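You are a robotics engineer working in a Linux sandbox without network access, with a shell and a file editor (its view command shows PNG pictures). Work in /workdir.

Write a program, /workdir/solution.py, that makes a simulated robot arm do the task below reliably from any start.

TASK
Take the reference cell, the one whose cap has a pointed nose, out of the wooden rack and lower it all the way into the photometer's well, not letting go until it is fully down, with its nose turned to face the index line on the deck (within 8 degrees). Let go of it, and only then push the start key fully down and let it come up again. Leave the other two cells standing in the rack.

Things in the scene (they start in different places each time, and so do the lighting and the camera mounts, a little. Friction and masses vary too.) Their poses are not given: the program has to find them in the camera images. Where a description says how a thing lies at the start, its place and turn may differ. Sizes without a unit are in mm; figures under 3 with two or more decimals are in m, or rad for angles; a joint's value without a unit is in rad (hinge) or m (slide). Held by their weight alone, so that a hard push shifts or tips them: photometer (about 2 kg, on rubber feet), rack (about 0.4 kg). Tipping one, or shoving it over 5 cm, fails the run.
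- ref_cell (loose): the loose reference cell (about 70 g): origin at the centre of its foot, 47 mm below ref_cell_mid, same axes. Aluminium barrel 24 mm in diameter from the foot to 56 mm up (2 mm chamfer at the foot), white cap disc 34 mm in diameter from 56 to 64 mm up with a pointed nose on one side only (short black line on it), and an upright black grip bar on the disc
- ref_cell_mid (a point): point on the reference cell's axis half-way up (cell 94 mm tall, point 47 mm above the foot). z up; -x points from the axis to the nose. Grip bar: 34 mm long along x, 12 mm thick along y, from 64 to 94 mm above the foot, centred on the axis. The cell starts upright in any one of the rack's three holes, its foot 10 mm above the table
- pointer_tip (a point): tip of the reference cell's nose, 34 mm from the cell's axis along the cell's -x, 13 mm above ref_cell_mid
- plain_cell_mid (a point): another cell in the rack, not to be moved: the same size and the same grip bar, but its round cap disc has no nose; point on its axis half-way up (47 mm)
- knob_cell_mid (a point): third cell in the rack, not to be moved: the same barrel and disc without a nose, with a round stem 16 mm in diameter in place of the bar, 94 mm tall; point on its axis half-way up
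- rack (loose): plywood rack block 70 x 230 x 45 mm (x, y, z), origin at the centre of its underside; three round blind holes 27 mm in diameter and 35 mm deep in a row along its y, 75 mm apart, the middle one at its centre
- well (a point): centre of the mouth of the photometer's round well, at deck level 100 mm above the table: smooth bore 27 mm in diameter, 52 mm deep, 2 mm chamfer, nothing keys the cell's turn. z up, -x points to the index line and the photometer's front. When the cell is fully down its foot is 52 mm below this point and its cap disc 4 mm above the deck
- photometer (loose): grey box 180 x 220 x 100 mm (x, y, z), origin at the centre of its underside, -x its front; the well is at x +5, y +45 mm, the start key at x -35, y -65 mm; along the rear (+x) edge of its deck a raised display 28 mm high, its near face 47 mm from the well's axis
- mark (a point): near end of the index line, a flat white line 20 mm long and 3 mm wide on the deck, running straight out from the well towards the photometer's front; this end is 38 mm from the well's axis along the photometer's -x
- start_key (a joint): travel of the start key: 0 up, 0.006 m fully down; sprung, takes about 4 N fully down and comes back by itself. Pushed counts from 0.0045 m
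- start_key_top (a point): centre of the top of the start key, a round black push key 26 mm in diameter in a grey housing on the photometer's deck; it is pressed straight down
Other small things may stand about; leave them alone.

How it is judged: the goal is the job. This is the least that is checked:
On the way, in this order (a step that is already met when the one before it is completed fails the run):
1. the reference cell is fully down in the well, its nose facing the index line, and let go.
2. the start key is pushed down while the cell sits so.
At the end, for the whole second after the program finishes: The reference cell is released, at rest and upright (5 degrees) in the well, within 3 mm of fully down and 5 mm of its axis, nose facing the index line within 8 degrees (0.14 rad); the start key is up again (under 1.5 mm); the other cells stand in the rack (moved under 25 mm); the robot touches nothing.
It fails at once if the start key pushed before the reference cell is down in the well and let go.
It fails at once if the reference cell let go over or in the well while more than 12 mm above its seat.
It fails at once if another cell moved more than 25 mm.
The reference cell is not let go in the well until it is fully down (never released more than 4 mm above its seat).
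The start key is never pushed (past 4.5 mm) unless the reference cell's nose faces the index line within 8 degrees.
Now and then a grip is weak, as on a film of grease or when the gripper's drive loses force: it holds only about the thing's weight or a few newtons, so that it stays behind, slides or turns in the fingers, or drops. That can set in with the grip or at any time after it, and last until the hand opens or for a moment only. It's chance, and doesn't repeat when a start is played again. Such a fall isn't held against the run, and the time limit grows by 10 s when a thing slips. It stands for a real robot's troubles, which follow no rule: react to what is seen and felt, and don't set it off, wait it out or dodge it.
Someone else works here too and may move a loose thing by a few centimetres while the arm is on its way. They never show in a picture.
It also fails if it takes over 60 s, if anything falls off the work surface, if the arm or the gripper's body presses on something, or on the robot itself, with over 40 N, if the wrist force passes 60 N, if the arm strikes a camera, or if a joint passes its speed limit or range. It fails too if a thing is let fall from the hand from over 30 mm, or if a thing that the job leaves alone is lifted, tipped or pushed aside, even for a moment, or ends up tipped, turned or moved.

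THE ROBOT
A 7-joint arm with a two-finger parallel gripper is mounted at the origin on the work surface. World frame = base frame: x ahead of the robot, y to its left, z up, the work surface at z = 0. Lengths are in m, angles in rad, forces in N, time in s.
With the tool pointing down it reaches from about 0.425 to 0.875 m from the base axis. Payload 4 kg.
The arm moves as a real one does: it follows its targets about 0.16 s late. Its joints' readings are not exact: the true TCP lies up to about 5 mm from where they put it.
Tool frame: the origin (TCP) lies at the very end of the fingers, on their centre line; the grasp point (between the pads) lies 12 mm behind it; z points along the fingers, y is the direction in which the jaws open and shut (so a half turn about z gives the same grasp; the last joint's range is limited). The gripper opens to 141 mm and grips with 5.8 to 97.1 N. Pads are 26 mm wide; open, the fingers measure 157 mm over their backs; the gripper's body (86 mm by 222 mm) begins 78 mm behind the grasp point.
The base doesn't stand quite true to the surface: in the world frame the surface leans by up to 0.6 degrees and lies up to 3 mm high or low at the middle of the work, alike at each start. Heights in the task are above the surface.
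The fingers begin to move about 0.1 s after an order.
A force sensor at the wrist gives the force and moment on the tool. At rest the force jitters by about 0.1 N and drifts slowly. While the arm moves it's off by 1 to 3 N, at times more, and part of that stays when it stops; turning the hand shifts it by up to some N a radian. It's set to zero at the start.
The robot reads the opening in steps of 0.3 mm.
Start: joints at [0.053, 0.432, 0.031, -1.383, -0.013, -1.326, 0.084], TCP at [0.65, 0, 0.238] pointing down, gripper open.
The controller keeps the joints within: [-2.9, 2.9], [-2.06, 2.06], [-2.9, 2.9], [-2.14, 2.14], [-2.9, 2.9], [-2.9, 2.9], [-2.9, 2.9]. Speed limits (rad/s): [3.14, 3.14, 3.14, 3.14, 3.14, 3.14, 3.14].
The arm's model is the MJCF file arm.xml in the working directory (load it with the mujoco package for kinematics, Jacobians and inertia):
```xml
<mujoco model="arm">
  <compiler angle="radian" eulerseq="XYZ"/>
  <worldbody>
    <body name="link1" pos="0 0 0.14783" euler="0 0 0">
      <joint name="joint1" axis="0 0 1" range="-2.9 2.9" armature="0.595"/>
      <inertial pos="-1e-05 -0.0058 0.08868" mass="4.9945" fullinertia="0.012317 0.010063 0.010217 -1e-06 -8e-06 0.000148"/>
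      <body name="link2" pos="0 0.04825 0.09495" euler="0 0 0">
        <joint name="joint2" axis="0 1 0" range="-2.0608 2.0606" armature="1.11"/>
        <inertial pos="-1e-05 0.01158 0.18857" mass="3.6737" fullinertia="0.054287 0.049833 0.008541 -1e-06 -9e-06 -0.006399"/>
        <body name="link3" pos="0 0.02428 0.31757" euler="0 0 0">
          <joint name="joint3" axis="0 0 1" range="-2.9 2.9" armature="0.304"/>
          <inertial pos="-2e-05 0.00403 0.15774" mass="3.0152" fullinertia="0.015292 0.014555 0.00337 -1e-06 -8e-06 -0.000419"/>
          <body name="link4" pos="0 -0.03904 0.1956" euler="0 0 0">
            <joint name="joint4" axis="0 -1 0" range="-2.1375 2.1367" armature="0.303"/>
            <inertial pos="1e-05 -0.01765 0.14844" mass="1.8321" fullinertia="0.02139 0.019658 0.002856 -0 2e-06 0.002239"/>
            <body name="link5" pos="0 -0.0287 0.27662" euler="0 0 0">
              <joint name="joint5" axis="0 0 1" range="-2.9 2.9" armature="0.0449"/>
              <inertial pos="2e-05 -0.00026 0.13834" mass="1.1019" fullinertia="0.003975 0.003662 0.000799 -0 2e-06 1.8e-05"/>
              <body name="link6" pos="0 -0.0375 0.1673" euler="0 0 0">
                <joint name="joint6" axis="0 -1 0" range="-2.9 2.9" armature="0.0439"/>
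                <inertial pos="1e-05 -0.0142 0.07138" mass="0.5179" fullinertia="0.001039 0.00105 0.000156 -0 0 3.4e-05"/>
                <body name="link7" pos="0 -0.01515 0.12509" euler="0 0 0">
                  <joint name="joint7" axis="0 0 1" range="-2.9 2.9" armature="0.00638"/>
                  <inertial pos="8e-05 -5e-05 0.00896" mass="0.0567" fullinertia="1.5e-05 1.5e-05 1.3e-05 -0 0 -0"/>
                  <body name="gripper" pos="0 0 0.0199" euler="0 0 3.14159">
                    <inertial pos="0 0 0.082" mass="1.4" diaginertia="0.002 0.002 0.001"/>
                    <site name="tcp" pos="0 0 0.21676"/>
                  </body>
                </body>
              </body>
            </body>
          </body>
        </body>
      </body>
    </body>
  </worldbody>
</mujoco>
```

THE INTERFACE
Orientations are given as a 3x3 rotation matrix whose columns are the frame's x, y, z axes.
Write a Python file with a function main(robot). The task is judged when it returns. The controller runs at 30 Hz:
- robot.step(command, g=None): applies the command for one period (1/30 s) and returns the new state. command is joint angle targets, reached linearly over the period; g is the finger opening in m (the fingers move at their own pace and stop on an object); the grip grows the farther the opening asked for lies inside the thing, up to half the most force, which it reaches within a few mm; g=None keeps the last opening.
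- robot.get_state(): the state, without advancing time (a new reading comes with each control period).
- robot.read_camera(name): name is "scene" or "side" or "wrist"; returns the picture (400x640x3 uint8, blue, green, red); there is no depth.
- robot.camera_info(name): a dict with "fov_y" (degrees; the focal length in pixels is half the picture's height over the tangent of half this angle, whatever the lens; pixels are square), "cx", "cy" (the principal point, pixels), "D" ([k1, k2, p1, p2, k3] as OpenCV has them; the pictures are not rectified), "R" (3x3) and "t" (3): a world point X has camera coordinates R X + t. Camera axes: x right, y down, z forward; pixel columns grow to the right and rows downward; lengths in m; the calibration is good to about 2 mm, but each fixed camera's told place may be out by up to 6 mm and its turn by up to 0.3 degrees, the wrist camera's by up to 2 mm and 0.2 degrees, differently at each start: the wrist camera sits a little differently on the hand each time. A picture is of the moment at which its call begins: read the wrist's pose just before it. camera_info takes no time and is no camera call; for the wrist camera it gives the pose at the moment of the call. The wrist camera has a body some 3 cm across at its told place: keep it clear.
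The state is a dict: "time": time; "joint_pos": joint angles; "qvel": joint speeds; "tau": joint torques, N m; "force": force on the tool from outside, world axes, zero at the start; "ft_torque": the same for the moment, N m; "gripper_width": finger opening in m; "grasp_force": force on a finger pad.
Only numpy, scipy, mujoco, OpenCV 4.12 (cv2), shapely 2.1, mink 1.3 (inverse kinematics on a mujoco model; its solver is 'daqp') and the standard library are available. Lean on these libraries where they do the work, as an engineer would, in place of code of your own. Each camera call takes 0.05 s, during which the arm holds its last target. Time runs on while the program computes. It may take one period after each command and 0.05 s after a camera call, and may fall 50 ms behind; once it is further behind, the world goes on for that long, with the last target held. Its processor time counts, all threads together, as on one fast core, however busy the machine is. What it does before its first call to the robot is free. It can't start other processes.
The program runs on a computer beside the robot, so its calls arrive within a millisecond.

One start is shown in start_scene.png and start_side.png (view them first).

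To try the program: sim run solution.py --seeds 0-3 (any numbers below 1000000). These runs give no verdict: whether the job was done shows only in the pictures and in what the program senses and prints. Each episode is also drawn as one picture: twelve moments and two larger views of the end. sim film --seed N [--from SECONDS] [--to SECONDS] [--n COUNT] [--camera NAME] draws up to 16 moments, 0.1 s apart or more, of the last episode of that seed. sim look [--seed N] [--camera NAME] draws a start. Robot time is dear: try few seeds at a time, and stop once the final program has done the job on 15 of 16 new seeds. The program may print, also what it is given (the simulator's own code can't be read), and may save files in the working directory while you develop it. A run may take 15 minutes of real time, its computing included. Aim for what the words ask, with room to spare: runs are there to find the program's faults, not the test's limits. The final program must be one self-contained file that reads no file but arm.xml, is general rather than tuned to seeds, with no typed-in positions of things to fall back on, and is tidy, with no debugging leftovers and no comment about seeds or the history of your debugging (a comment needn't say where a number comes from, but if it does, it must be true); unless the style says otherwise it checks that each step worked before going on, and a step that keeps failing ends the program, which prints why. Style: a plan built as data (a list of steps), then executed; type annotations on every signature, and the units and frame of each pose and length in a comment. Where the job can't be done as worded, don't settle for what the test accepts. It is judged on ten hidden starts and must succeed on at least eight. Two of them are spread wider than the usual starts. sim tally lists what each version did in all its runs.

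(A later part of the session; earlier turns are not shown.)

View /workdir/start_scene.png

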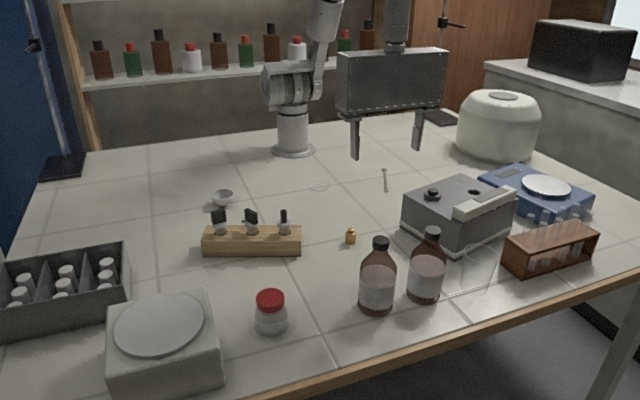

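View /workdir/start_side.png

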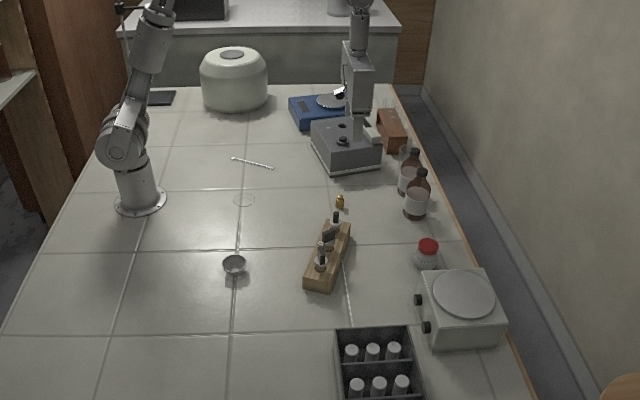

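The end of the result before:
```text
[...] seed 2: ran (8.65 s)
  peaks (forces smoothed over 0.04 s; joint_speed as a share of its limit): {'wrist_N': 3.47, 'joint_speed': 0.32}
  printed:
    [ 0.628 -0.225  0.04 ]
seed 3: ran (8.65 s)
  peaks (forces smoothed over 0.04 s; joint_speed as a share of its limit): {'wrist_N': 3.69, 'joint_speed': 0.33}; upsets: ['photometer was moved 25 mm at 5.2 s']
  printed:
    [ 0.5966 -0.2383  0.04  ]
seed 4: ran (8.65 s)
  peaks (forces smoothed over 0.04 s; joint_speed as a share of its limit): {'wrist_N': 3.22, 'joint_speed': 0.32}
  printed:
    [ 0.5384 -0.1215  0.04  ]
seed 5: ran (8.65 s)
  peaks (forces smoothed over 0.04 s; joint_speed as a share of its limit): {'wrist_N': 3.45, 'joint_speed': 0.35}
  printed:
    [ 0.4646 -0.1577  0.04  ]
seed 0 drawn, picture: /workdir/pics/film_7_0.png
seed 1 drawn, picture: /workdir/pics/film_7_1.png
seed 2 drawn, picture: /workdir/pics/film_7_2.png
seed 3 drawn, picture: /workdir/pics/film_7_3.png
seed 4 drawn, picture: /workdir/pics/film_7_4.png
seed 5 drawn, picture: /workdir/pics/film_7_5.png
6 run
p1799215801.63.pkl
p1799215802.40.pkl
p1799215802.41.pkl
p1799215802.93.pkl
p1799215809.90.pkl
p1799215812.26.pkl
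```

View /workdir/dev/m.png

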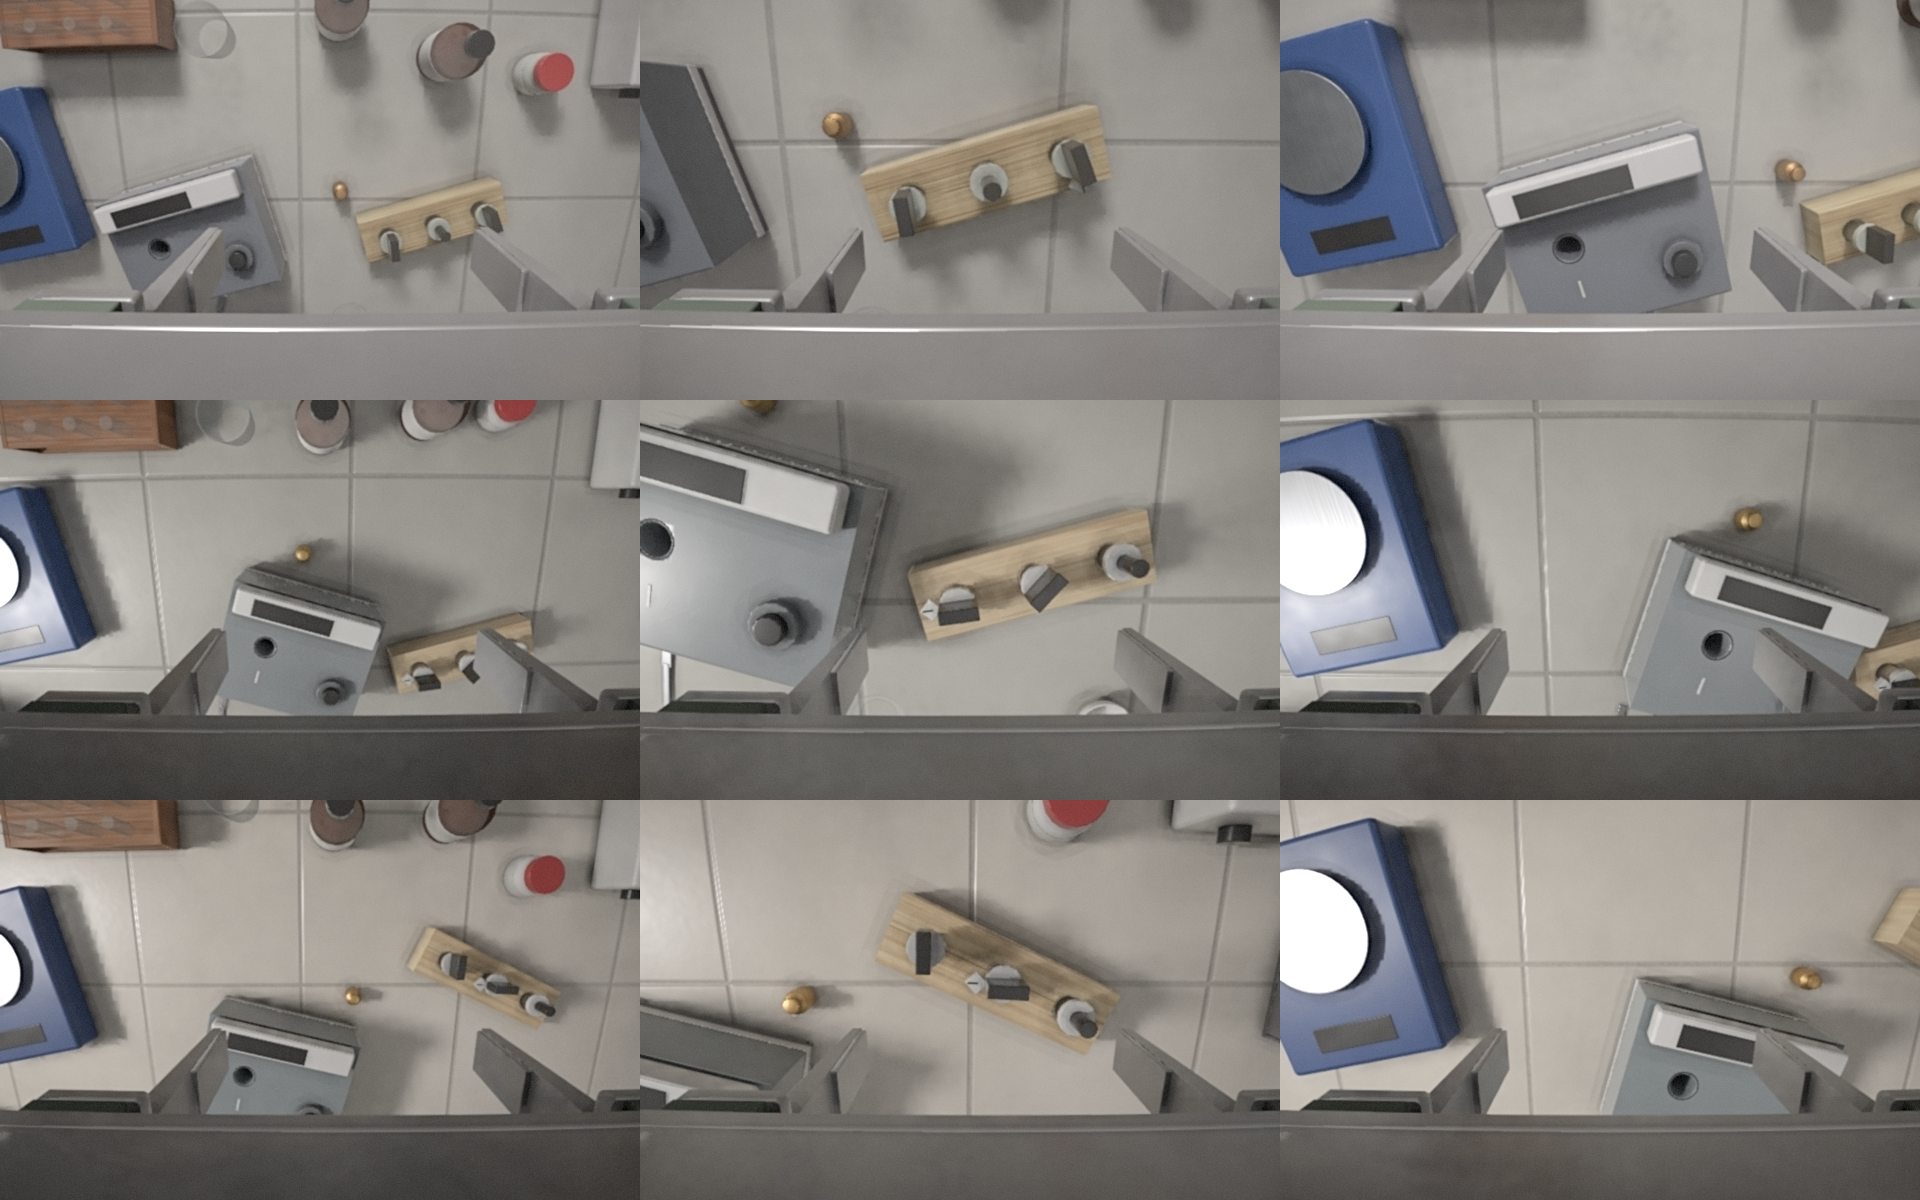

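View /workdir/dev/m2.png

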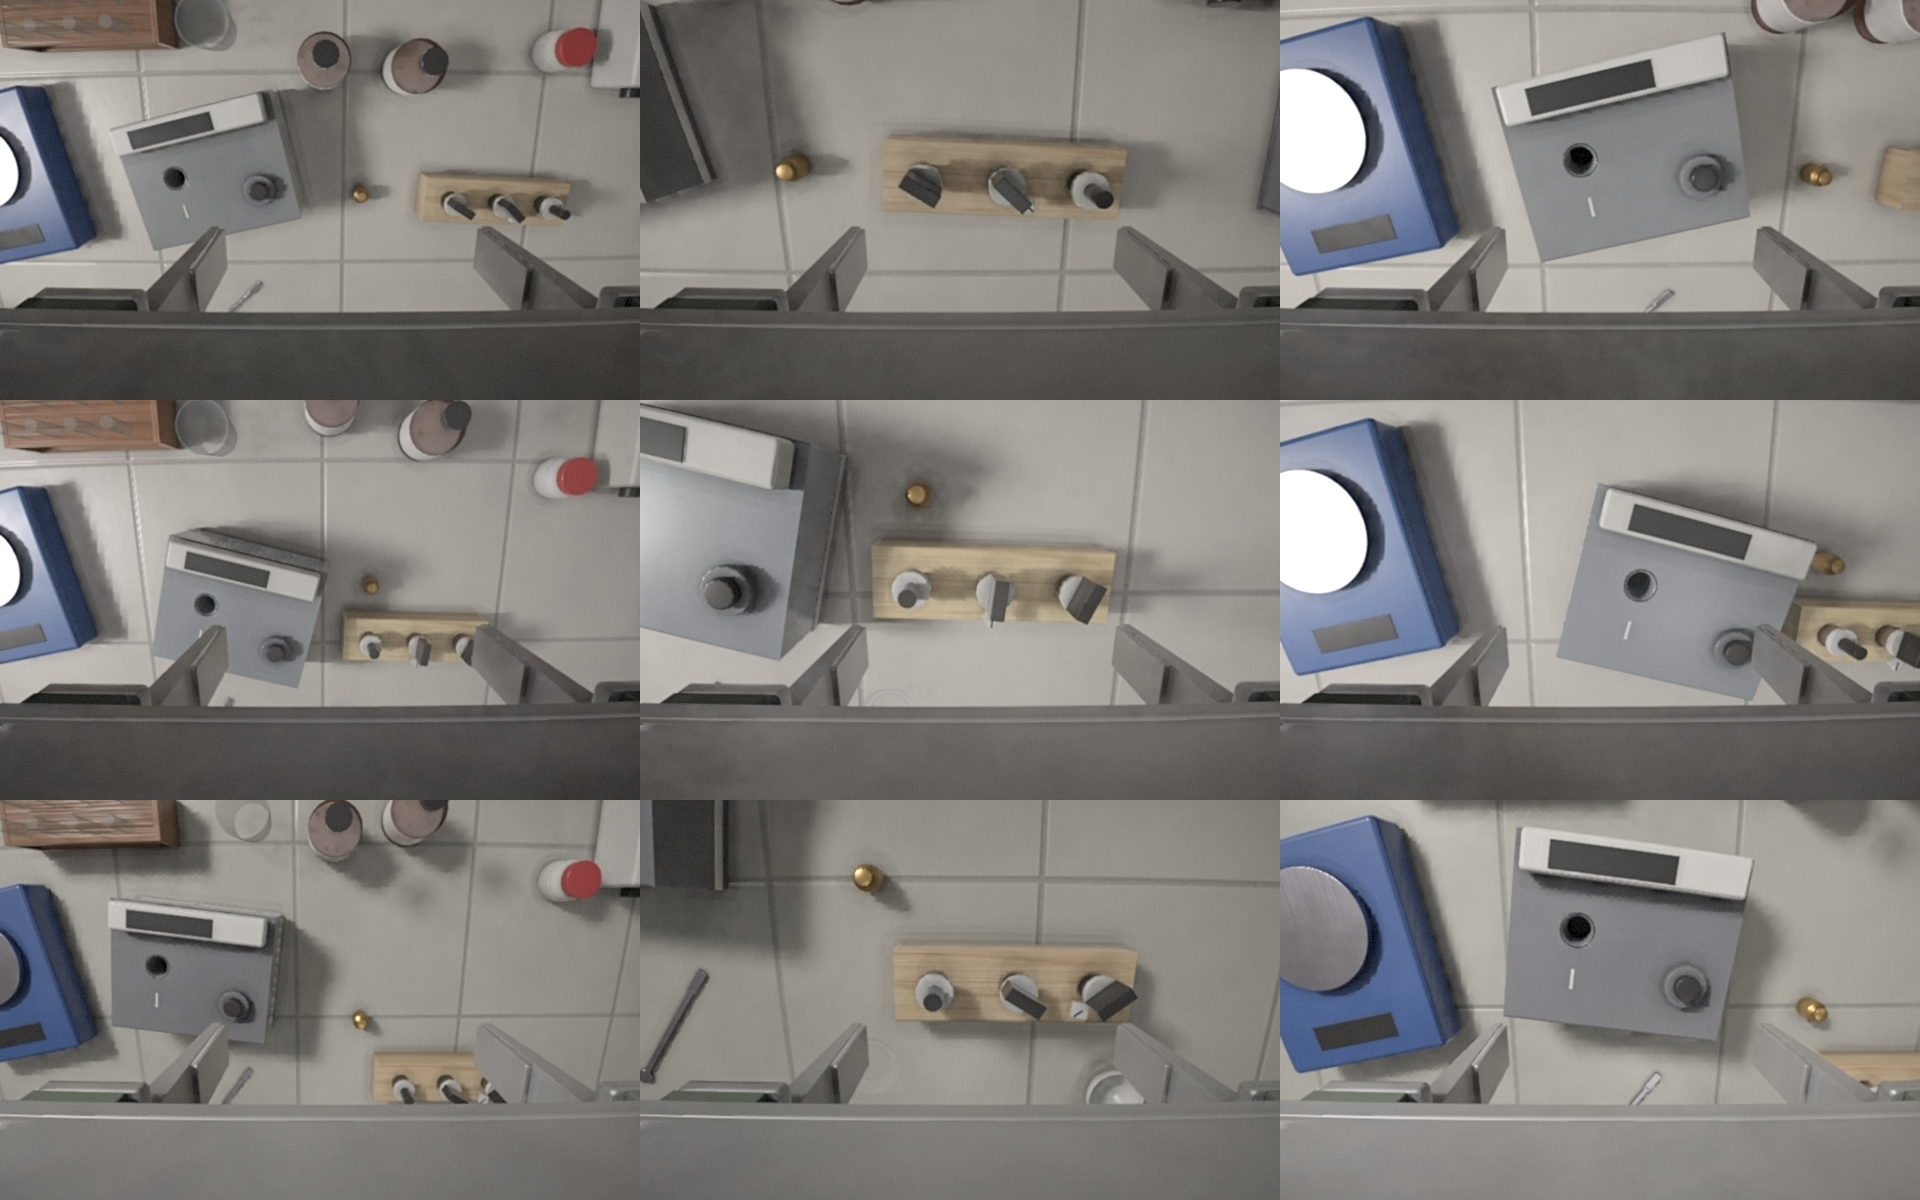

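```bash
cd /workdir; cat > dev/z.py <<'E'
import cv2,numpy as np,pickle,glob,mujoco
np.set_printoptions(precision=4,suppress=True,linewidth=160)
m=mujoco.MjModel.from_xml_path('arm.xml');d=mujoco.MjData(m)
def fk(q):
    d.qpos[:]=q;mujoco.mj_kinematics(m,d);return d.site_xpos[0].copy(),d.site_xmat[0].reshape(3,3).copy()
r=[]
for f in sorted(glob.glob('dev/d/p*.pkl')):
    o,log=pickle.load(open(f,'rb'));r.append(cv2.resize(o[4]['im'][130:320,160:500],None,fx=2.8,fy=2.8,interpolation=cv2.INTER_CUBIC))
    for k in o[2:]:
        p,R=fk(k['s']['joint_pos']);c=k['c'];C=-c['R'].T@c['t'];print(R.T@(C-p)*1000,(R.T@c['R'].T)[:,2],k['s']['force'],k['s']['gripper_width'],c['fov_y'],c['D'][0])
    print()
cv2.imwrite('dev/m.png',np.vstack([np.hstack(r[i:i+2]) for i in (0,2,4)]))
for qc,s in log[40:130:2]:
    print(round(s['time'],2),fk(qc)[0],(fk(s['joint_pos'])[0]-fk(qc)[0])*1000,s['force'],s['gripper_width'])
E
python dev/z.py
```

View /workdir/dev/m.png

```text
[  82.8791  -17.8106 -196.6319] [-0.2593 -0.0002  0.9658] [ 0.0187 -0.163  -0.0934] 0.140526 56.24171867886358 -0.050757850990280316
[  82.8877  -17.7889 -196.6297] [-0.2592 -0.0002  0.9658] [ 0.4013  0.3144 -0.2281] 0.140526 56.24171867886358 -0.050757850990280316
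[  82.8913  -17.8158 -196.6233] [-0.2593 -0.0002  0.9658] [-0.0871  0.0521  0.1368] 0.04995 56.24171867886358 -0.050757850990280316
[  82.8844  -17.7999 -196.6176] [-0.2593 -0.0002  0.9658] [-0.0188  0.1547 -0.0305] 0.13986 56.24171867886358 -0.050757850990280316
[  82.8825  -17.8351 -196.6113] [-0.2593 -0.0003  0.9658] [-0.1513 -0.048  -0.2552] 0.13986 56.24171867886358 -0.050757850990280316

[  82.8857  -17.7978 -196.5973] [-0.2593 -0.0002  0.9658] [-0.1506  0.2248 -0.1342] 0.140526 56.24171867886358 -0.050757850990280316
[  82.8868  -17.8096 -196.6053] [-0.2593 -0.0002  0.9658] [ 0.1022 -0.0959  0.1653] 0.140526 56.24171867886358 -0.050757850990280316
[  82.8948  -17.8097 -196.6262] [-0.2592 -0.0002  0.9658] [-0.2277  0.2166  0.1118] 0.04995 56.24171867886358 -0.050757850990280316
[  82.8867  -17.785  -196.621 ] [-0.2593 -0.0002  0.9658] [ 0.1885 -0.0049 -0.2048] 0.13986 56.24171867886358 -0.050757850990280316
[  82.8899  -17.8015 -196.6308] [-0.2592 -0.0002  0.9658] [ 0.0528  0.2256 -0.0387] 0.13986 56.24171867886358 -0.050757850990280316

[  82.8941  -17.8099 -196.615 ] [-0.2593 -0.0003  0.9658] [ 0.3144 -0.1847 -0.3287] 0.140526 56.24171867886358 -0.050757850990280316
[  82.8949  -17.8074 -196.6033] [-0.2593 -0.0002  0.9658] [-0.0305 -0.3442  0.1131] 0.140526 56.24171867886358 -0.050757850990280316
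[  82.8845  -17.8123 -196.6263] [-0.2593 -0.0003  0.9658] [ 0.0385  0.1258 -0.0492] 0.04995 56.24171867886358 -0.050757850990280316
[  82.8917  -17.8271 -196.5979] [-0.2593 -0.0002  0.9658] [ 0.0264  0.2083 -0.0207] 0.13986 56.24171867886358 -0.050757850990280316
[  82.8878  -17.8103 -196.6131] [-0.2593 -0.0002  0.9658] [0.0039 0.0437 0.0835] 0.13986 56.24171867886358 -0.050757850990280316

[  82.8889  -17.8088 -196.6156] [-0.2593 -0.0002  0.9658] [-0.1735 -0.2665 -0.3176] 0.140526 56.24171867886358 -0.050757850990280316
[  82.873   -17.7914 -196.6188] [-0.2593 -0.0002  0.9658] [ 0.1207 -0.0201 -0.3115] 0.140526 56.24171867886358 -0.050757850990280316
[  82.89    -17.7948 -196.6289] [-0.2592 -0.0002  0.9658] [0.0022 0.013  0.1467] 0.04995 56.24171867886358 -0.050757850990280316
[  82.8892  -17.8114 -196.6202] [-0.2593 -0.0003  0.9658] [-0.0845  0.0916 -0.3286] 0.13986 56.24171867886358 -0.050757850990280316
[  82.8906  -17.8089 -196.6204] [-0.2593 -0.0002  0.9658] [ 0.0475  0.066  -0.2913] 0.13986 56.24171867886358 -0.050757850990280316

[  82.8836  -17.7948 -196.6176] [-0.2593 -0.0002  0.9658] [ 0.1587  0.1443 -0.0668] 0.140526 56.24171867886358 -0.050757850990280316
[  82.8918  -17.7961 -196.6223] [-0.2593 -0.0002  0.9658] [ 0.0507  0.3719 -0.0688] 0.140526 56.24171867886358 -0.050757850990280316
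[  82.8789  -17.8172 -196.6088] [-0.2593 -0.0002  0.9658] [0.118  0.048  0.2982] 0.04995 56.24171867886358 -0.050757850990280316
[  82.8818  -17.8351 -196.6318] [-0.2593 -0.0003  0.9658] [ 0.2711  0.2246 -0.2834] 0.13986 56.24171867886358 -0.050757850990280316
[  82.8887  -17.8005 -196.634 ] [-0.2592 -0.0003  0.9658] [0.4698 0.0898 0.1526] 0.13986 56.24171867886358 -0.050757850990280316

[  82.8882  -17.8197 -196.5984] [-0.2593 -0.0002  0.9658] [-0.2503 -0.3217  0.0532] 0.140526 56.24171867886358 -0.050757850990280316
[  82.8863  -17.7961 -196.6117] [-0.2593 -0.0002  0.9658] [-0.0222  0.0729  0.0447] 0.140526 56.24171867886358 -0.050757850990280316
[  82.8875  -17.8049 -196.6257] [-0.2592 -0.0002  0.9658] [ 0.356  -0.033   0.2113] 0.04995 56.24171867886358 -0.050757850990280316
[  82.8858  -17.8087 -196.6148] [-0.2593 -0.0002  0.9658] [ 0.1565 -0.1055  0.0715] 0.13986 56.24171867886358 -0.050757850990280316
[  82.8975  -17.7961 -196.6323] [-0.2592 -0.0002  0.9658] [ 0.1173 -0.2163  0.054 ] 0.13986 56.24171867886358 -0.050757850990280316

1.47 [0.66 0.   0.4 ] [-0.3098  0.3412  0.0625] [ 0.1382  0.0292 -0.0662] 0.140526
1.58 [ 0.66 -0.    0.4 ] [-0.2263  0.1733  0.2403] [-0.0483  0.1135 -0.014 ] 0.140526
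1.65 [ 0.6596 -0.0006  0.3991] [0.1903 0.6439 1.1133] [ 0.2989 -0.0424 -0.1762] 0.140526
1.72 [ 0.6582 -0.0024  0.3962] [1.6078 2.4539 3.9846] [0.1952 0.0622 0.118 ] 0.140526
1.78 [ 0.6553 -0.0061  0.3905] [4.7496 5.6329 9.3698] [-0.2615  0.5299  1.1318] 0.140526
1.85 [ 0.6504 -0.012   0.3815] [ 9.6225  9.0361 15.3907] [1.529  0.1977 1.0299] 0.140526
1.92 [ 0.6432 -0.0205  0.3693] [13.6785 13.7861 21.6225] [1.0121 0.7123 0.8874] 0.140526
1.98 [ 0.6331 -0.0316  0.3541] [19.137  19.3765 28.2394] [0.6782 0.4647 1.556 ] 0.140526
2.05 [ 0.62   -0.0451  0.3365] [25.593  25.09   34.4458] [1.7964 0.773  1.5177] 0.140526
2.12 [ 0.6037 -0.0604  0.3172] [32.6463 30.2986 39.4808] [1.2664 0.5789 0.8346] 0.140526
2.18 [ 0.5846 -0.0768  0.2971] [39.729  34.2115 43.0232] [1.325  0.3934 0.6462] 0.140526
2.25 [ 0.5632 -0.0933  0.277 ] [46.0082 36.2026 44.7997] [0.1205 0.3373 0.6251] 0.140526
2.32 [ 0.5406 -0.1089  0.2578] [50.6717 35.955  44.7663] [ 0.246  -0.4314 -0.267 ] 0.140526
2.38 [ 0.518  -0.1228  0.2401] [52.9403 33.5394 43.0029] [ 0.2848 -0.8652  0.1856] 0.140526
2.45 [ 0.4969 -0.1344  0.2247] [52.2935 29.3926 39.6583] [-0.1758 -1.4264  0.2512] 0.140526
2.52 [ 0.4785 -0.1434  0.212 ] [48.5526 23.9016 34.9648] [-0.0445 -0.7267 -0.8465] 0.140526
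2.58 [ 0.4639 -0.15    0.2023] [41.5112 17.1543 29.2407] [ 0.6819 -0.3831  0.1848] 0.140526
2.65 [ 0.4536 -0.1542  0.1957] [30.8137  9.7577 22.9708] [-2.6735 -2.356   0.1471] 0.140526
2.72 [ 0.4475 -0.1566  0.1918] [21.6171  5.5147 16.5896] [-0.8796 -0.1558 -0.6037] 0.140526
2.78 [ 0.445  -0.1576  0.1902] [12.811   1.9934 10.6772] [-0.745  -0.4876 -0.489 ] 0.140526
2.85 [ 0.4446 -0.1577  0.19  ] [ 5.8864 -0.7808  6.1346] [-1.1106 -0.6307 -0.557 ] 0.140526
2.92 [ 0.4446 -0.1577  0.19  ] [ 2.344  -1.8352  3.3393] [-0.1998 -0.5214 -0.6603] 0.140526
2.98 [ 0.4446 -0.1577  0.19  ] [ 1.0954 -1.7063  1.8905] [ 0.1971 -0.4457  0.1119] 0.140526
3.05 [ 0.4446 -0.1577  0.19  ] [ 0.6523 -1.2171  1.1143] [-0.0069 -0.0341 -0.1949] 0.140526
3.12 [ 0.4446 -0.1577  0.19  ] [ 0.5097 -0.7028  0.6931] [-0.0842 -0.1893 -0.1314] 0.140526
3.18 [ 0.4446 -0.1577  0.19  ] [ 0.5139 -0.0958  0.4516] [ 0.0913 -0.12    0.3006] 0.140526
3.25 [ 0.4446 -0.1577  0.19  ] [0.6036 0.634  0.2978] [-0.0222  0.0729  0.0447] 0.140526
3.37 [ 0.4448 -0.1577  0.1896] [0.7632 2.0677 0.5856] [0.0243 0.1483 0.1891] 0.140526
3.43 [ 0.4458 -0.1576  0.187 ] [0.0572 2.8946 3.0043] [ 0.3131  1.2299 -0.1671] 0.138861
3.5 [ 0.448  -0.1575  0.1815] [-1.9187  2.1147  8.2844] [-0.1719 -0.3997  0.0314] 0.131868
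3.57 [ 0.4512 -0.1573  0.1732] [-4.0694  1.0805 14.9015] [ 0.0768 -0.0601  1.1899] 0.122877
3.63 [ 0.4548 -0.1573  0.163 ] [-6.1149 -0.1243 20.1255] [-0.7925  0.0177  0.5904] 0.113553
3.7 [ 0.4583 -0.1573  0.1524] [-6.9757 -0.3733 22.9665] [0.1254 0.3221 0.5122] 0.104229
3.77 [ 0.4611 -0.1574  0.1428] [-6.6627  0.0177 22.923 ] [ 0.4296 -0.616   0.3038] 0.094572
3.83 [ 0.4631 -0.1576  0.1356] [-5.5997  0.4507 19.9525] [ 0.6077 -0.3619 -0.9972] 0.085248
3.9 [ 0.4642 -0.1577  0.1314] [-4.1583  0.3975 14.8048] [ 0.3779  0.4001 -1.5926] 0.075591
3.97 [ 0.4646 -0.1577  0.1301] [-2.4025  0.1666  8.8371] [ 0.452   0.1308 -0.5326] 0.066267
4.03 [ 0.4646 -0.1577  0.13  ] [-0.7598 -0.2509  4.1841] [ 0.7451 -0.2677 -0.4699] 0.05661
4.1 [ 0.4646 -0.1577  0.13  ] [ 0.3758 -0.6083  1.8266] [ 0.181  -0.0311 -0.1877] 0.051615
4.17 [ 0.4646 -0.1577  0.13  ] [ 0.5104 -0.6175  0.8592] [-0.0198 -0.0032 -0.0414] 0.050283
4.23 [ 0.4646 -0.1577  0.13  ] [ 0.485  -0.5303  0.4579] [-0.1521 -0.0847  0.0205] 0.04995
4.3 [ 0.4646 -0.1577  0.13  ] [ 0.4744 -0.443   0.334 ] [-0.1707 -0.0452  0.1651] 0.04995
4.37 [ 0.4646 -0.1577  0.13  ] [ 0.4694 -0.3417  0.2509] [ 0.1865 -0.0034 -0.0389] 0.04995
4.48 [ 0.4646 -0.1577  0.13  ] [ 0.3894 -0.3368  0.1477] [ 0.0342  0.0155 -0.0245] 0.04995
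4.55 [ 0.4657 -0.1567  0.1305] [-0.6634 -1.2923 -0.3738] [ 0.2326 -0.0768  0.1431] 0.04995
```

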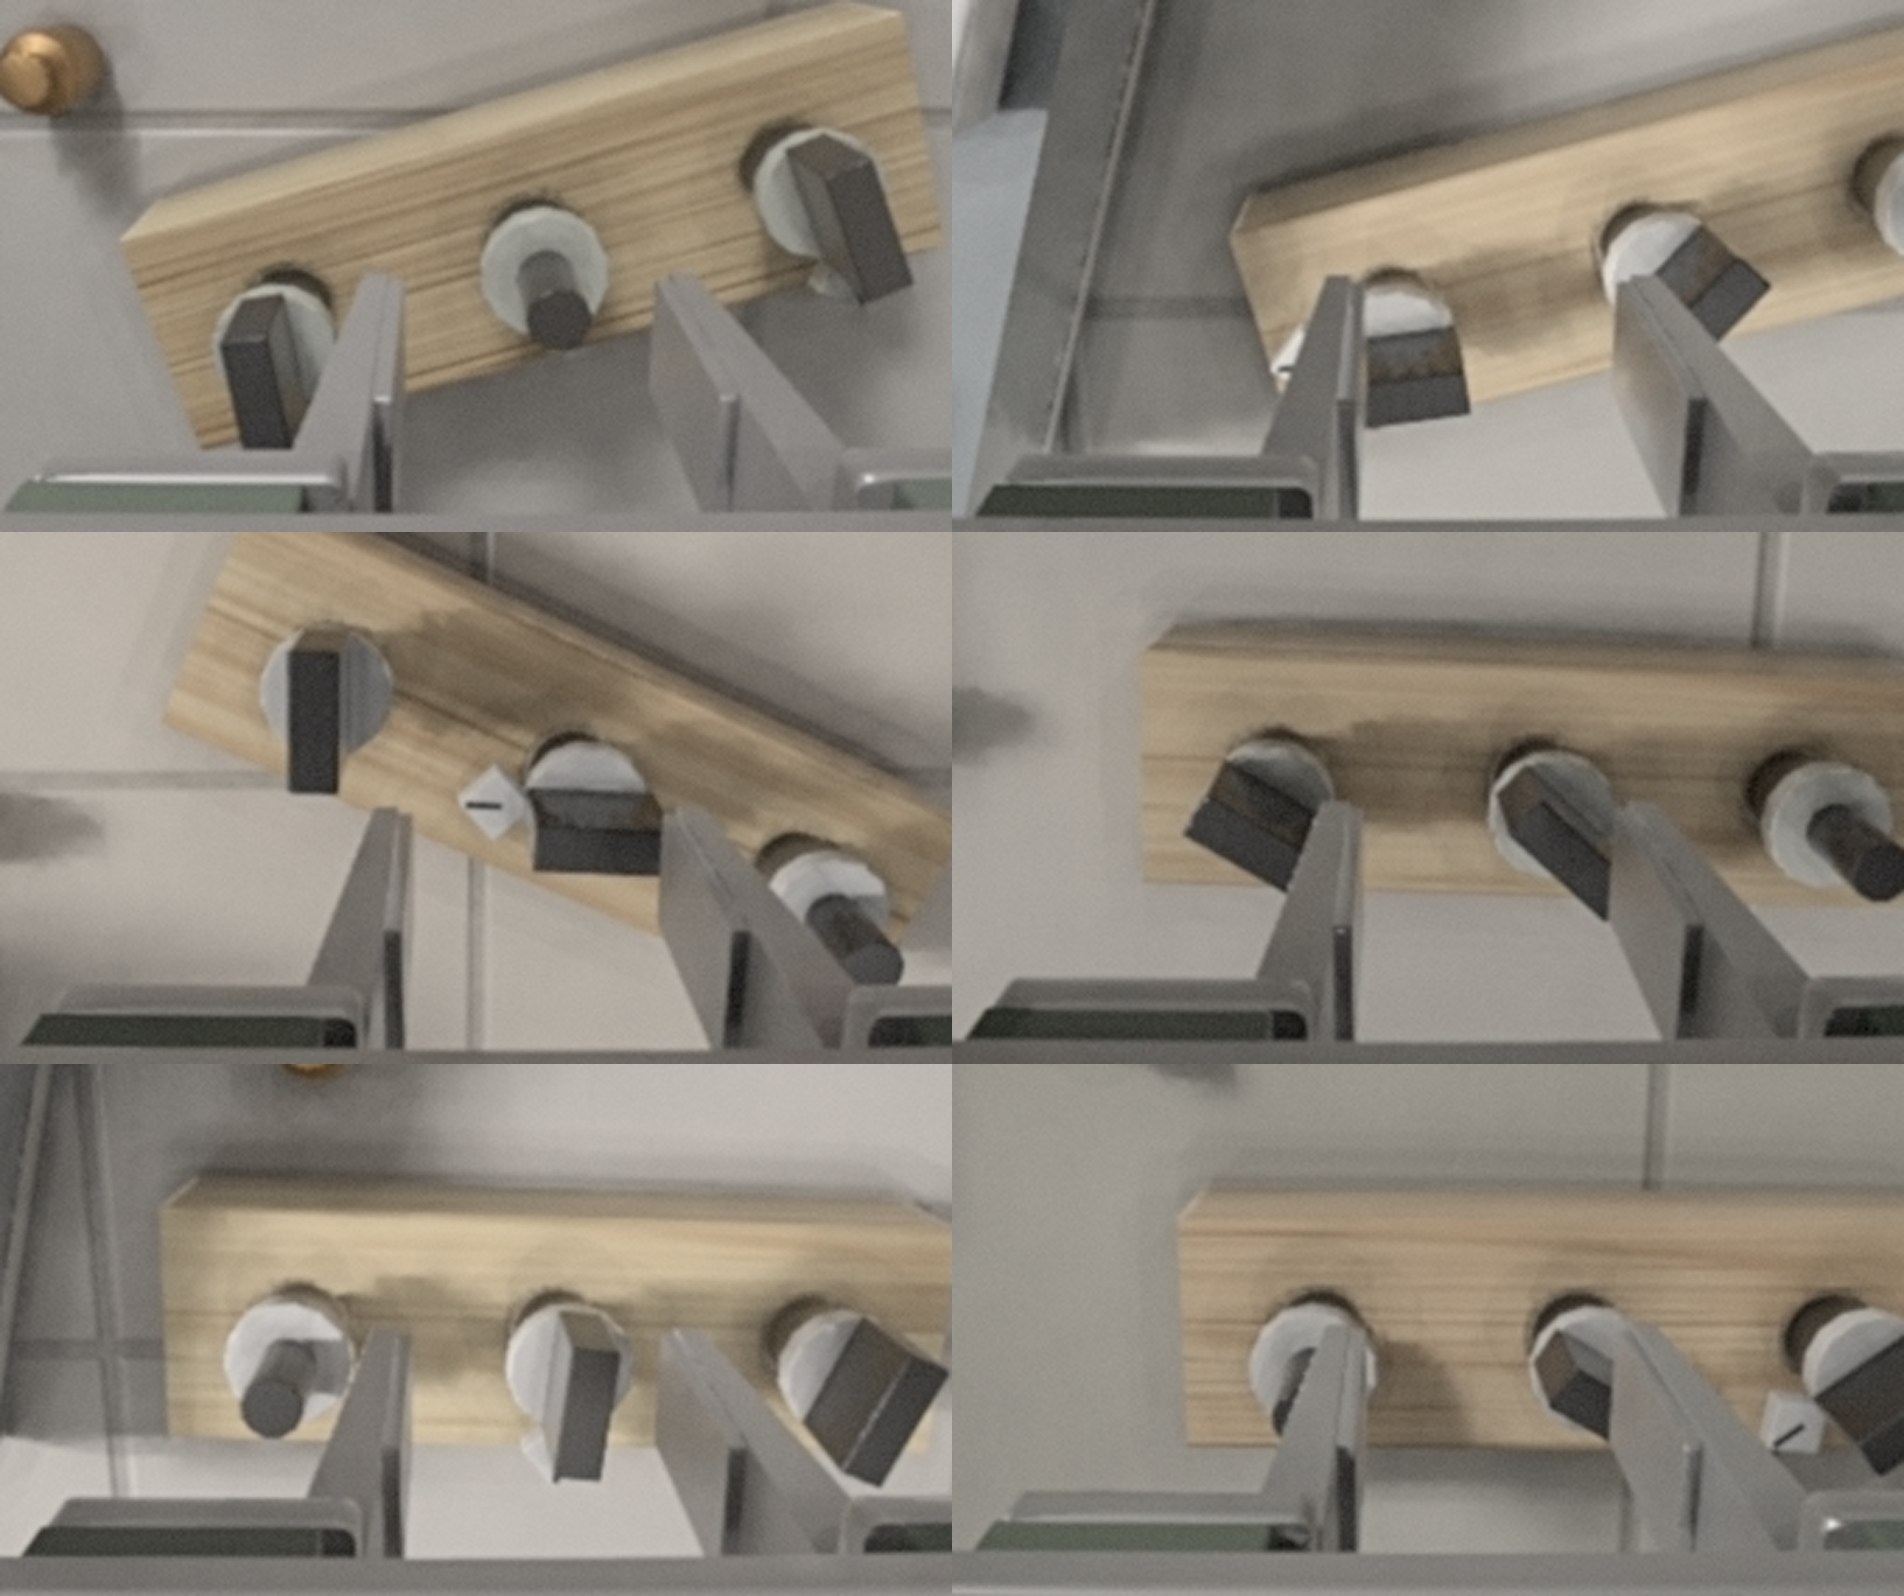

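```bash
cd /workdir; cat > dev/z2.py <<'E'
import cv2,numpy as np,pickle,glob
fs=sorted(glob.glob('dev/d/p*.pkl'))
def proj(c,X):
    Y=X@c['R'].T+c['t'];u=Y[...,:2]/Y[...,2:];u=u*(1+c['D'][0]*(u**2).sum(-1,keepdims=True));return u*200/np.tan(np.radians(c['fov_y']/2))+[c['cx'],c['cy']]
def back(c,px,z):
    f=200/np.tan(np.radians(c['fov_y']/2));K=np.array([[f,0,c['cx']],[0,f,c['cy']],[0,0,1]])
    u=cv2.undistortPoints(np.array([[px]],float),K,c['D'])[0,0];d=c['R'].T@[*u,1];C=-c['R'].T@c['t'];return C+d*(z-C[2])/d[2]
o,_=pickle.load(open(fs[5],'rb'));k=o[6];c=k['c']
w=back(c,(297.3,129.5),.1);key=back(c,(406.5,189),.118);print(w,key,np.linalg.norm((w-key)[:2]),np.hypot(.04,.11))
a=np.arctan2(*(key-w)[1::-1])-np.arctan2(-.11,-.04);R=np.array([[np.cos(a),-np.sin(a)],[np.sin(a),np.cos(a)]]);O=w[:2]-R@[.005,.045]
g=np.arange(.12,-.12,-.00025);out=[]
for z in (.1,.128):
    X=np.stack(np.meshgrid(g,g,indexing='ij'),-1)@R.T+O;X=np.dstack([X,np.full(X.shape[:2],z)])
    im=cv2.remap(k['im'],proj(c,X).astype('f4'),None,cv2.INTER_CUBIC)
    im[::40,::4]=(0,0,255);im[::4,::40]=(0,0,255);out.append(im)
cv2.imwrite('dev/m.png',np.hstack(out))
r=[]
for i in (0,1,2):
    o,_=pickle.load(open(fs[i],'rb'));r.append(cv2.resize(o[3]['im'][210:330,120:580],None,fx=4,fy=4,interpolation=cv2.INTER_CUBIC))
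    import mujoco
    m=mujoco.MjModel.from_xml_path('arm.xml');d=mujoco.MjData(m);d.qpos[:]=o[3]['s']['joint_pos'];mujoco.mj_kinematics(m,d);p=d.site_xpos[0];Rt=d.site_xmat[0].reshape(3,3)
    for y in (.0703,-.0703,.0783,-.0783):
        P=np.array([[.013,y,-.05],[.013,y,0],[-.013,y,0],[-.013,y,-.05]])@Rt.T+p
        cv2.polylines(r[-1],[((proj(o[3]['c'],P)-[120,210]+.5)*4-.5).astype('i4')],False,(0,0,255),1)
cv2.imwrite('dev/m2.png',np.vstack(r))
E
python dev/z2.py
```

View /workdir/dev/m.png

View /workdir/dev/m2.png

```text
[0.65977692 0.23345103 0.1       ] [0.61934234 0.15498941 0.118     ] 0.08826766171822495 0.11704699910719625
```

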